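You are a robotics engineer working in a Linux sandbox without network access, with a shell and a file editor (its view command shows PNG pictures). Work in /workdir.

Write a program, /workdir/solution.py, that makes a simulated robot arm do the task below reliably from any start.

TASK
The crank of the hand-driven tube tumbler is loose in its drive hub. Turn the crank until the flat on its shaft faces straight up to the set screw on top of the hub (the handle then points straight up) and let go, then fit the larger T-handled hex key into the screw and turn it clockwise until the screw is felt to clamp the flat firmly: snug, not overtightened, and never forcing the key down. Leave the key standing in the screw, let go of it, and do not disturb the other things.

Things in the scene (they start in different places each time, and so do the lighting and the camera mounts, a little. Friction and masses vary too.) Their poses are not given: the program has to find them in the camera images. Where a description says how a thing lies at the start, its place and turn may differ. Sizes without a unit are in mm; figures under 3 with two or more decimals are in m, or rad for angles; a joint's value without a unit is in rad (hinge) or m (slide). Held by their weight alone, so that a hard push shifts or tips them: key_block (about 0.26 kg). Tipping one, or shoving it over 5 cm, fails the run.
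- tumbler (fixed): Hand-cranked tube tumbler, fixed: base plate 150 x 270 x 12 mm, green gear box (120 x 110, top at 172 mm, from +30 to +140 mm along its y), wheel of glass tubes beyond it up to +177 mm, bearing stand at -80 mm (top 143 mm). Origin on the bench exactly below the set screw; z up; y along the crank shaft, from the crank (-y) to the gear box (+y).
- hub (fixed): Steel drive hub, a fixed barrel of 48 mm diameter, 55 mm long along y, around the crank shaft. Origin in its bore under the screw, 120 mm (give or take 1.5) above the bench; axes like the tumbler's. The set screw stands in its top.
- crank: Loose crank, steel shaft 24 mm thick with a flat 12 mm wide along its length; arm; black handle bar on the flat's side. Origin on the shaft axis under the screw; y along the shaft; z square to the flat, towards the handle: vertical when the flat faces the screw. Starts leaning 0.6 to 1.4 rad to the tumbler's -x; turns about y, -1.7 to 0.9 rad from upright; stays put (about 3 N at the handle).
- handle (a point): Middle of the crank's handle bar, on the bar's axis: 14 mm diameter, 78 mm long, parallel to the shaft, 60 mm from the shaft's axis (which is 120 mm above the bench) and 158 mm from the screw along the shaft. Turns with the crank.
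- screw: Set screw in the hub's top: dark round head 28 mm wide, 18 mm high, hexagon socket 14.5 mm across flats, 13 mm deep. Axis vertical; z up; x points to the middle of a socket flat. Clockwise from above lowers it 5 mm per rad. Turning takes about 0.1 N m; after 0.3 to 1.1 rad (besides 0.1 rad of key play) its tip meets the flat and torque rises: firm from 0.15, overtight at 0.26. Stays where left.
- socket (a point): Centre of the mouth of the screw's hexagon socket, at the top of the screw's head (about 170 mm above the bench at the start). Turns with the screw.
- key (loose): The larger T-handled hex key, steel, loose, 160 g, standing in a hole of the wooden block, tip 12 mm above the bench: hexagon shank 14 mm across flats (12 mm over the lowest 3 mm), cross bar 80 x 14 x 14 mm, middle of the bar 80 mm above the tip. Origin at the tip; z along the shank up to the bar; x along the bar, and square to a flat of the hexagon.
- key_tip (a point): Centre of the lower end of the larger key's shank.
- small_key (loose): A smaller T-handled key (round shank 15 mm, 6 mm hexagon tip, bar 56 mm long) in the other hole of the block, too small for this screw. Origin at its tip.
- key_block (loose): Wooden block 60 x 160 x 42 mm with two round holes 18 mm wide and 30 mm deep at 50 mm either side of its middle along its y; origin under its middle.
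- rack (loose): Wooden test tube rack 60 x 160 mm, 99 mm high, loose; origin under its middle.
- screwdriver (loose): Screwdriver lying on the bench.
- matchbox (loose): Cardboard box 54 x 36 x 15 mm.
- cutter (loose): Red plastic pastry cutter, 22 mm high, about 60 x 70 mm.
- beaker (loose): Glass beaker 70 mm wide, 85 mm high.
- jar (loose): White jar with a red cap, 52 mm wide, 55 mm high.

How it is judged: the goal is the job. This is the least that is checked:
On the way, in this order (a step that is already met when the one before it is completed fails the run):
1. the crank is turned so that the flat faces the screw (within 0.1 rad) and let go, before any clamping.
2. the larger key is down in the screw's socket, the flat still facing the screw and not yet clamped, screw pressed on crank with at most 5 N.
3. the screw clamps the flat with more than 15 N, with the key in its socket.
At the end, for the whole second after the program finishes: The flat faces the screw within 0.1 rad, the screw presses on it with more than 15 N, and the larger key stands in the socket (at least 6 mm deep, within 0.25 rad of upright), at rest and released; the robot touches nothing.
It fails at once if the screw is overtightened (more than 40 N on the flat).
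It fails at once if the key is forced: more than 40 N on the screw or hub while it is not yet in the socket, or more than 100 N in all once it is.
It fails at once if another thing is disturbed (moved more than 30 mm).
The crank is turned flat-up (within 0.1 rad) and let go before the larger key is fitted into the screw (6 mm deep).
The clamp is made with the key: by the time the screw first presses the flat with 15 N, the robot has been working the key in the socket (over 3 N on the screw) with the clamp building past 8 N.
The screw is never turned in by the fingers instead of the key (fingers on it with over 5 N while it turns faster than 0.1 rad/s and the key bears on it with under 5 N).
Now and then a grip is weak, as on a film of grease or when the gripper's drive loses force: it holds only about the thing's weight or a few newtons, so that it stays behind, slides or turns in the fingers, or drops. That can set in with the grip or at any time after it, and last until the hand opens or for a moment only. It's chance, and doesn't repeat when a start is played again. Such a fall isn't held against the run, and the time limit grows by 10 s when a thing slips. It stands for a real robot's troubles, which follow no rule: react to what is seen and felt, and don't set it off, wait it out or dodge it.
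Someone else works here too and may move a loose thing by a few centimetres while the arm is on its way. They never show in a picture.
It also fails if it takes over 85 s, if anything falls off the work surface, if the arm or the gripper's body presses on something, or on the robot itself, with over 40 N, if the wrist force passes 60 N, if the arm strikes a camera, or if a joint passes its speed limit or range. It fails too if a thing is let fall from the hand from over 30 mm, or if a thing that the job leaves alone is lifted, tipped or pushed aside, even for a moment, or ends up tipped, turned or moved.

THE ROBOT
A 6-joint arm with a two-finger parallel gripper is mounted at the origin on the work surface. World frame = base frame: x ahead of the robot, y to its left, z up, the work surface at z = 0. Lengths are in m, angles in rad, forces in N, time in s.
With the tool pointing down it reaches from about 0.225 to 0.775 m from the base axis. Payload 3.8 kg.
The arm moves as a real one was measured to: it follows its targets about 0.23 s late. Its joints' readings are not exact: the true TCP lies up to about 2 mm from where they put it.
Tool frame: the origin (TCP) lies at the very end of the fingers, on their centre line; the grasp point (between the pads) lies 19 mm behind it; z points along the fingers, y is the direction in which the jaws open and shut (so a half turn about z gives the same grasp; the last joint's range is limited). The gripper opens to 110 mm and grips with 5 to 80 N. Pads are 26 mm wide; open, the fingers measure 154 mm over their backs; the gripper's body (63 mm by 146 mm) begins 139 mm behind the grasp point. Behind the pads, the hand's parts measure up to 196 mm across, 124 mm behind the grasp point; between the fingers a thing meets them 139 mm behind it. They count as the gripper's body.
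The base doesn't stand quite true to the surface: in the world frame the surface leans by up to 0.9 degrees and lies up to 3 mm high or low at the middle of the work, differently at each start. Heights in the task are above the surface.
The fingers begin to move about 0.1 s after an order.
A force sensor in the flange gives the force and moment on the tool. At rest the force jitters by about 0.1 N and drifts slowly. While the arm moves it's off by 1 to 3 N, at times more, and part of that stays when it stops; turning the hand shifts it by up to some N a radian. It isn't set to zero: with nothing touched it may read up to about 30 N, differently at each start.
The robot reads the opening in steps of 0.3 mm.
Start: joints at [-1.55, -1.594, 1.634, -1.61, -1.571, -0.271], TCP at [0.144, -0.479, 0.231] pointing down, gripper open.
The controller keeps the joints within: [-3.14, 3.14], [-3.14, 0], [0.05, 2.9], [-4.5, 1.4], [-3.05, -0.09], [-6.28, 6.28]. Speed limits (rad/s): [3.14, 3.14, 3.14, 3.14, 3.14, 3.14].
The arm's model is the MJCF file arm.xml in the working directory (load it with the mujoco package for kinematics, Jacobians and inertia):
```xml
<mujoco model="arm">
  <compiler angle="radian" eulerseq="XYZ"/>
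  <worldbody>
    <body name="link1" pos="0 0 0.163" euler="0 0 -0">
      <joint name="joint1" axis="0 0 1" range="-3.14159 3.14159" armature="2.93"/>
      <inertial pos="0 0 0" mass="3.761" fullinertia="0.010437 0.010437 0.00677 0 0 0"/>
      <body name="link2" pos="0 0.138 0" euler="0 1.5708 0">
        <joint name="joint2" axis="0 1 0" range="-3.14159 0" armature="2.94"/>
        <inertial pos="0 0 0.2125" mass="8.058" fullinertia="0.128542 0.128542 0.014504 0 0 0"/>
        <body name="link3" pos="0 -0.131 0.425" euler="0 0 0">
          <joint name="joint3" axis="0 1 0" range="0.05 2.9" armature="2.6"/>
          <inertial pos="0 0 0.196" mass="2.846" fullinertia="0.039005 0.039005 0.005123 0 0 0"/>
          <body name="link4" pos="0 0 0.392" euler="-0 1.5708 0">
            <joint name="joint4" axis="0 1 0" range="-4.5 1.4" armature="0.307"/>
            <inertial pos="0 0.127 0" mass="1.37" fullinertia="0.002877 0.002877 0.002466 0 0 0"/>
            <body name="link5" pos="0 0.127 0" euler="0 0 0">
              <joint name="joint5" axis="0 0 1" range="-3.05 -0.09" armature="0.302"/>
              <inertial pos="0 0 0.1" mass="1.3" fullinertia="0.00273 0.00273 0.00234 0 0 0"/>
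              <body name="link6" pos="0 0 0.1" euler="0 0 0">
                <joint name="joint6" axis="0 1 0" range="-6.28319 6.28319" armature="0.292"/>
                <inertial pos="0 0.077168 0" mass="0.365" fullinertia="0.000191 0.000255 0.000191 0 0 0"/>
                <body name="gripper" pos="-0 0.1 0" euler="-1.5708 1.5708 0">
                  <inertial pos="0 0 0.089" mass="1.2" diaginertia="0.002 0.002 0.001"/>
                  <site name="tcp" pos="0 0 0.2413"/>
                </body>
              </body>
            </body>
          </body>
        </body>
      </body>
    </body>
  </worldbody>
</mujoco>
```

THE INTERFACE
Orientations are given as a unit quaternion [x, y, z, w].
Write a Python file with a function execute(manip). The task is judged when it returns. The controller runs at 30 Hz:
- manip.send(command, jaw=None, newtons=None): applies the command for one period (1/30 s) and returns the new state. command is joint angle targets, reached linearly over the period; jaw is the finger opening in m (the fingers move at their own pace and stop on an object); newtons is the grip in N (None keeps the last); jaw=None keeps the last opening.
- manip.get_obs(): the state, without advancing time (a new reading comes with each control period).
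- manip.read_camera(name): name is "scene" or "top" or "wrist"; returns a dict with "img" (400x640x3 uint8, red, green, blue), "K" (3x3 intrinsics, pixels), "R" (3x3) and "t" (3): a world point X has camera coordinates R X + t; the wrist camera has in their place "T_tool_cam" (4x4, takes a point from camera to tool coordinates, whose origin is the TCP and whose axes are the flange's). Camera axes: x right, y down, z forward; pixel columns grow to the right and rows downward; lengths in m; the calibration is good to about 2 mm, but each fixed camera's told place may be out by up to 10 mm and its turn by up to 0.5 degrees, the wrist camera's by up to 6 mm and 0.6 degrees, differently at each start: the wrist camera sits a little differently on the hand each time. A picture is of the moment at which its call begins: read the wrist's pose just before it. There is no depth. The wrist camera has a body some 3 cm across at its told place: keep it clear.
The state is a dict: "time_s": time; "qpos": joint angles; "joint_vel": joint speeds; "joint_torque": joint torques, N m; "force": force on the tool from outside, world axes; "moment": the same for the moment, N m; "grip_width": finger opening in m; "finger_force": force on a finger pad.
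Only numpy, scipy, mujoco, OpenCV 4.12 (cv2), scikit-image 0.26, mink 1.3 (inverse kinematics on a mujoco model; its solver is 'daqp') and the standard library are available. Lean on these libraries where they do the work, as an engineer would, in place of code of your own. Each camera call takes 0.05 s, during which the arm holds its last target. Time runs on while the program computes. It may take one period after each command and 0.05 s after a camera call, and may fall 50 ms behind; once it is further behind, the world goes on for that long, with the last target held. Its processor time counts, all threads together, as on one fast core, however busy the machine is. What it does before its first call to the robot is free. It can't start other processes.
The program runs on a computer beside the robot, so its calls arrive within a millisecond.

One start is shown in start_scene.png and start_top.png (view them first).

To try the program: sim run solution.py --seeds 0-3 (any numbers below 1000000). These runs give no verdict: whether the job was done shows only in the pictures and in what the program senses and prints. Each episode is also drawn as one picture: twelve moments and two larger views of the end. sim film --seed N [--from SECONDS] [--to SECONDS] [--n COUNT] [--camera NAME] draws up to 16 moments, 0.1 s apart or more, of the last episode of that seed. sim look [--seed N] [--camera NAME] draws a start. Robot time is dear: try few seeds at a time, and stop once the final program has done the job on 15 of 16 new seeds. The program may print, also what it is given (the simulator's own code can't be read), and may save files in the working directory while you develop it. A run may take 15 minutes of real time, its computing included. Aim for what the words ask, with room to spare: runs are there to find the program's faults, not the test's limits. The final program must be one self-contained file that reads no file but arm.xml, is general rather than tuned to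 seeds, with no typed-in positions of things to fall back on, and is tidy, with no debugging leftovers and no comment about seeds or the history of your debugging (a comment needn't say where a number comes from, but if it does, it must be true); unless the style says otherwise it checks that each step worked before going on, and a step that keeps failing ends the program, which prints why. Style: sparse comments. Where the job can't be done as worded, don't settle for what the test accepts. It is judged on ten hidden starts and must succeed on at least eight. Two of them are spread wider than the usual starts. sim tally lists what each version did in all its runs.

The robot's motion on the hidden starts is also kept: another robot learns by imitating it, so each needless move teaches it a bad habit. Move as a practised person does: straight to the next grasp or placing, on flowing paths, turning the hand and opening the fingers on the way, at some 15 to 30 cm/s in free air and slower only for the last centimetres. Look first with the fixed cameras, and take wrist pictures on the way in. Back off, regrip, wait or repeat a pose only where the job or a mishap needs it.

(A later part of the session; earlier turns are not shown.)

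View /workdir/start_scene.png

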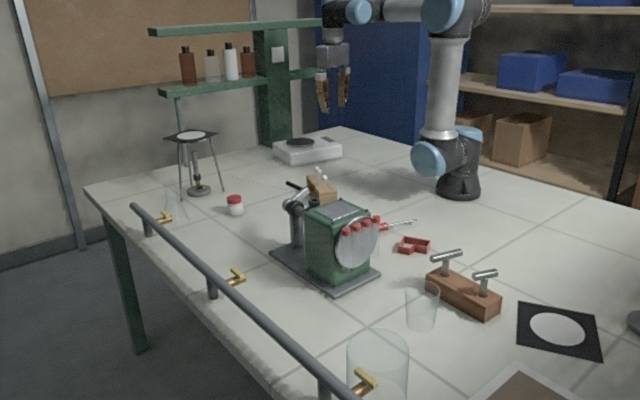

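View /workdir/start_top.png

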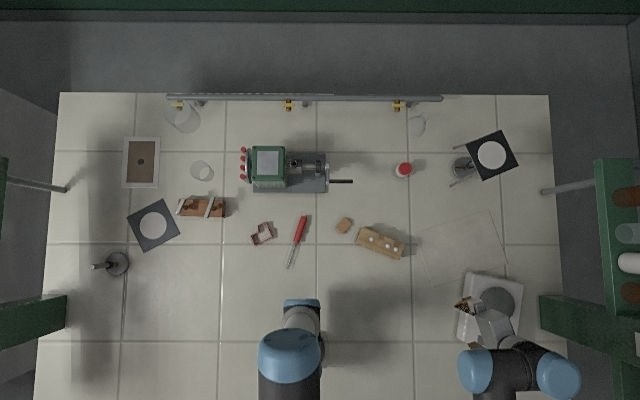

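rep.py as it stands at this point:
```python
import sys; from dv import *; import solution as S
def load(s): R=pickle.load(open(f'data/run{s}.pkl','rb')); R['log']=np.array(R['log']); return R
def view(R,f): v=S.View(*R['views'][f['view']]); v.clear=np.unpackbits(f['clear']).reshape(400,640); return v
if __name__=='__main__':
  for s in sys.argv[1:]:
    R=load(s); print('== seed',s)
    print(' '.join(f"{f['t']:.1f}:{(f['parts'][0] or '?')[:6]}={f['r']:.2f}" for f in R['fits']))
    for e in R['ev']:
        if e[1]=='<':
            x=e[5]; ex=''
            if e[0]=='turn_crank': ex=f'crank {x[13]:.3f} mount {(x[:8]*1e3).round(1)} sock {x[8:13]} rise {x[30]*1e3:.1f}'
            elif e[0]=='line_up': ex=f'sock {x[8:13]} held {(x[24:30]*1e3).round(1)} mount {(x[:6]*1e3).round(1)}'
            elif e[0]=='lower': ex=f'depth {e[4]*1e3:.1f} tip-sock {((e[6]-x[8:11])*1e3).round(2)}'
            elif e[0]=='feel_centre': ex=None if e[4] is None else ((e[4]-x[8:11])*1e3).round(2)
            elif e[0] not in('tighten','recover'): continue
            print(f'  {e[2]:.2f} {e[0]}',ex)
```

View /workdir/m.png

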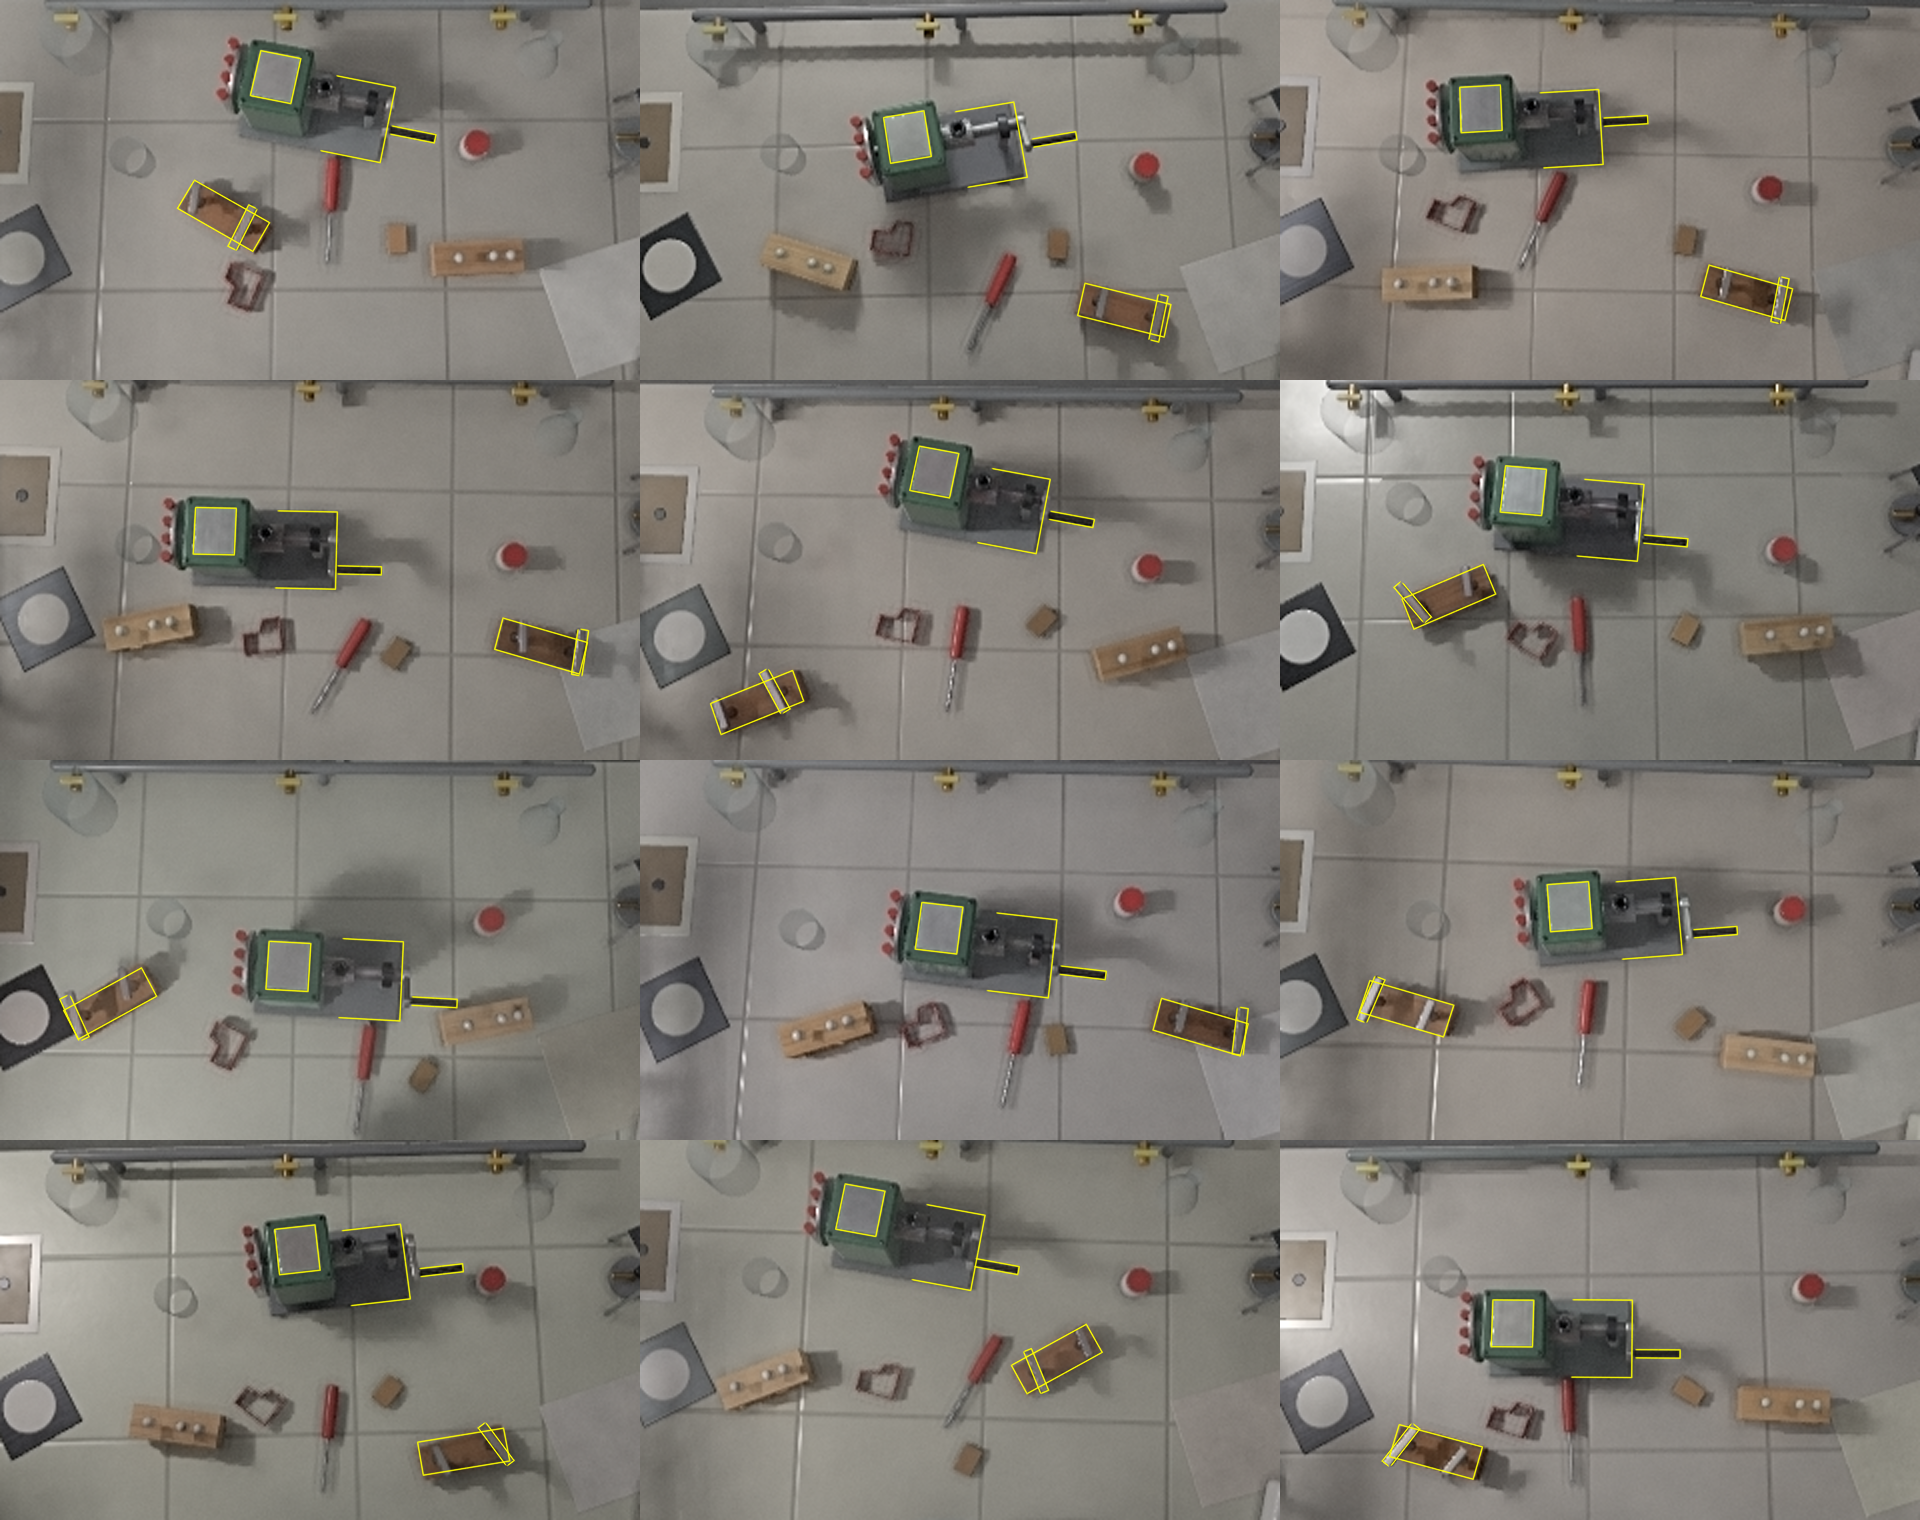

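```bash
cd /workdir; cat > fits.py <<'E'
from rep import *
ims=[]; box=(175,80,320,320); sc=1.5
for a in sys.argv[1:]:
    if a=='z': box=(255,140,160,160); sc=3; continue
    if a=='f': box=(0,0,640,400); sc=.75; continue
    s,t0,t1=a.split(':'); R=load(s); last={}
    for f in R['fits']:
        if float(t0)<=f['t']<=float(t1): last.setdefault(f['view'],[]).append(f)
    for fs in last.values():
        f=fs[-1]; im=overlay(view(R,f),f['x'],[getattr(S,p) for p in {p for g in fs for p in g['parts']}],box,sc,False); cv2.putText(im,f"{s} {f['t']:.1f} "+' '.join(f"{g['r']:.2f}" for g in fs),(5,15),0,.5,(255,0,0)); ims.append(im)
sheet(ims,4)
E
python fits.py 3:2:3.1 2:2.4:2.9 2:6.3:9.1 0:7.4:9.5 1:7.9:8.1
```

View /workdir/m.png

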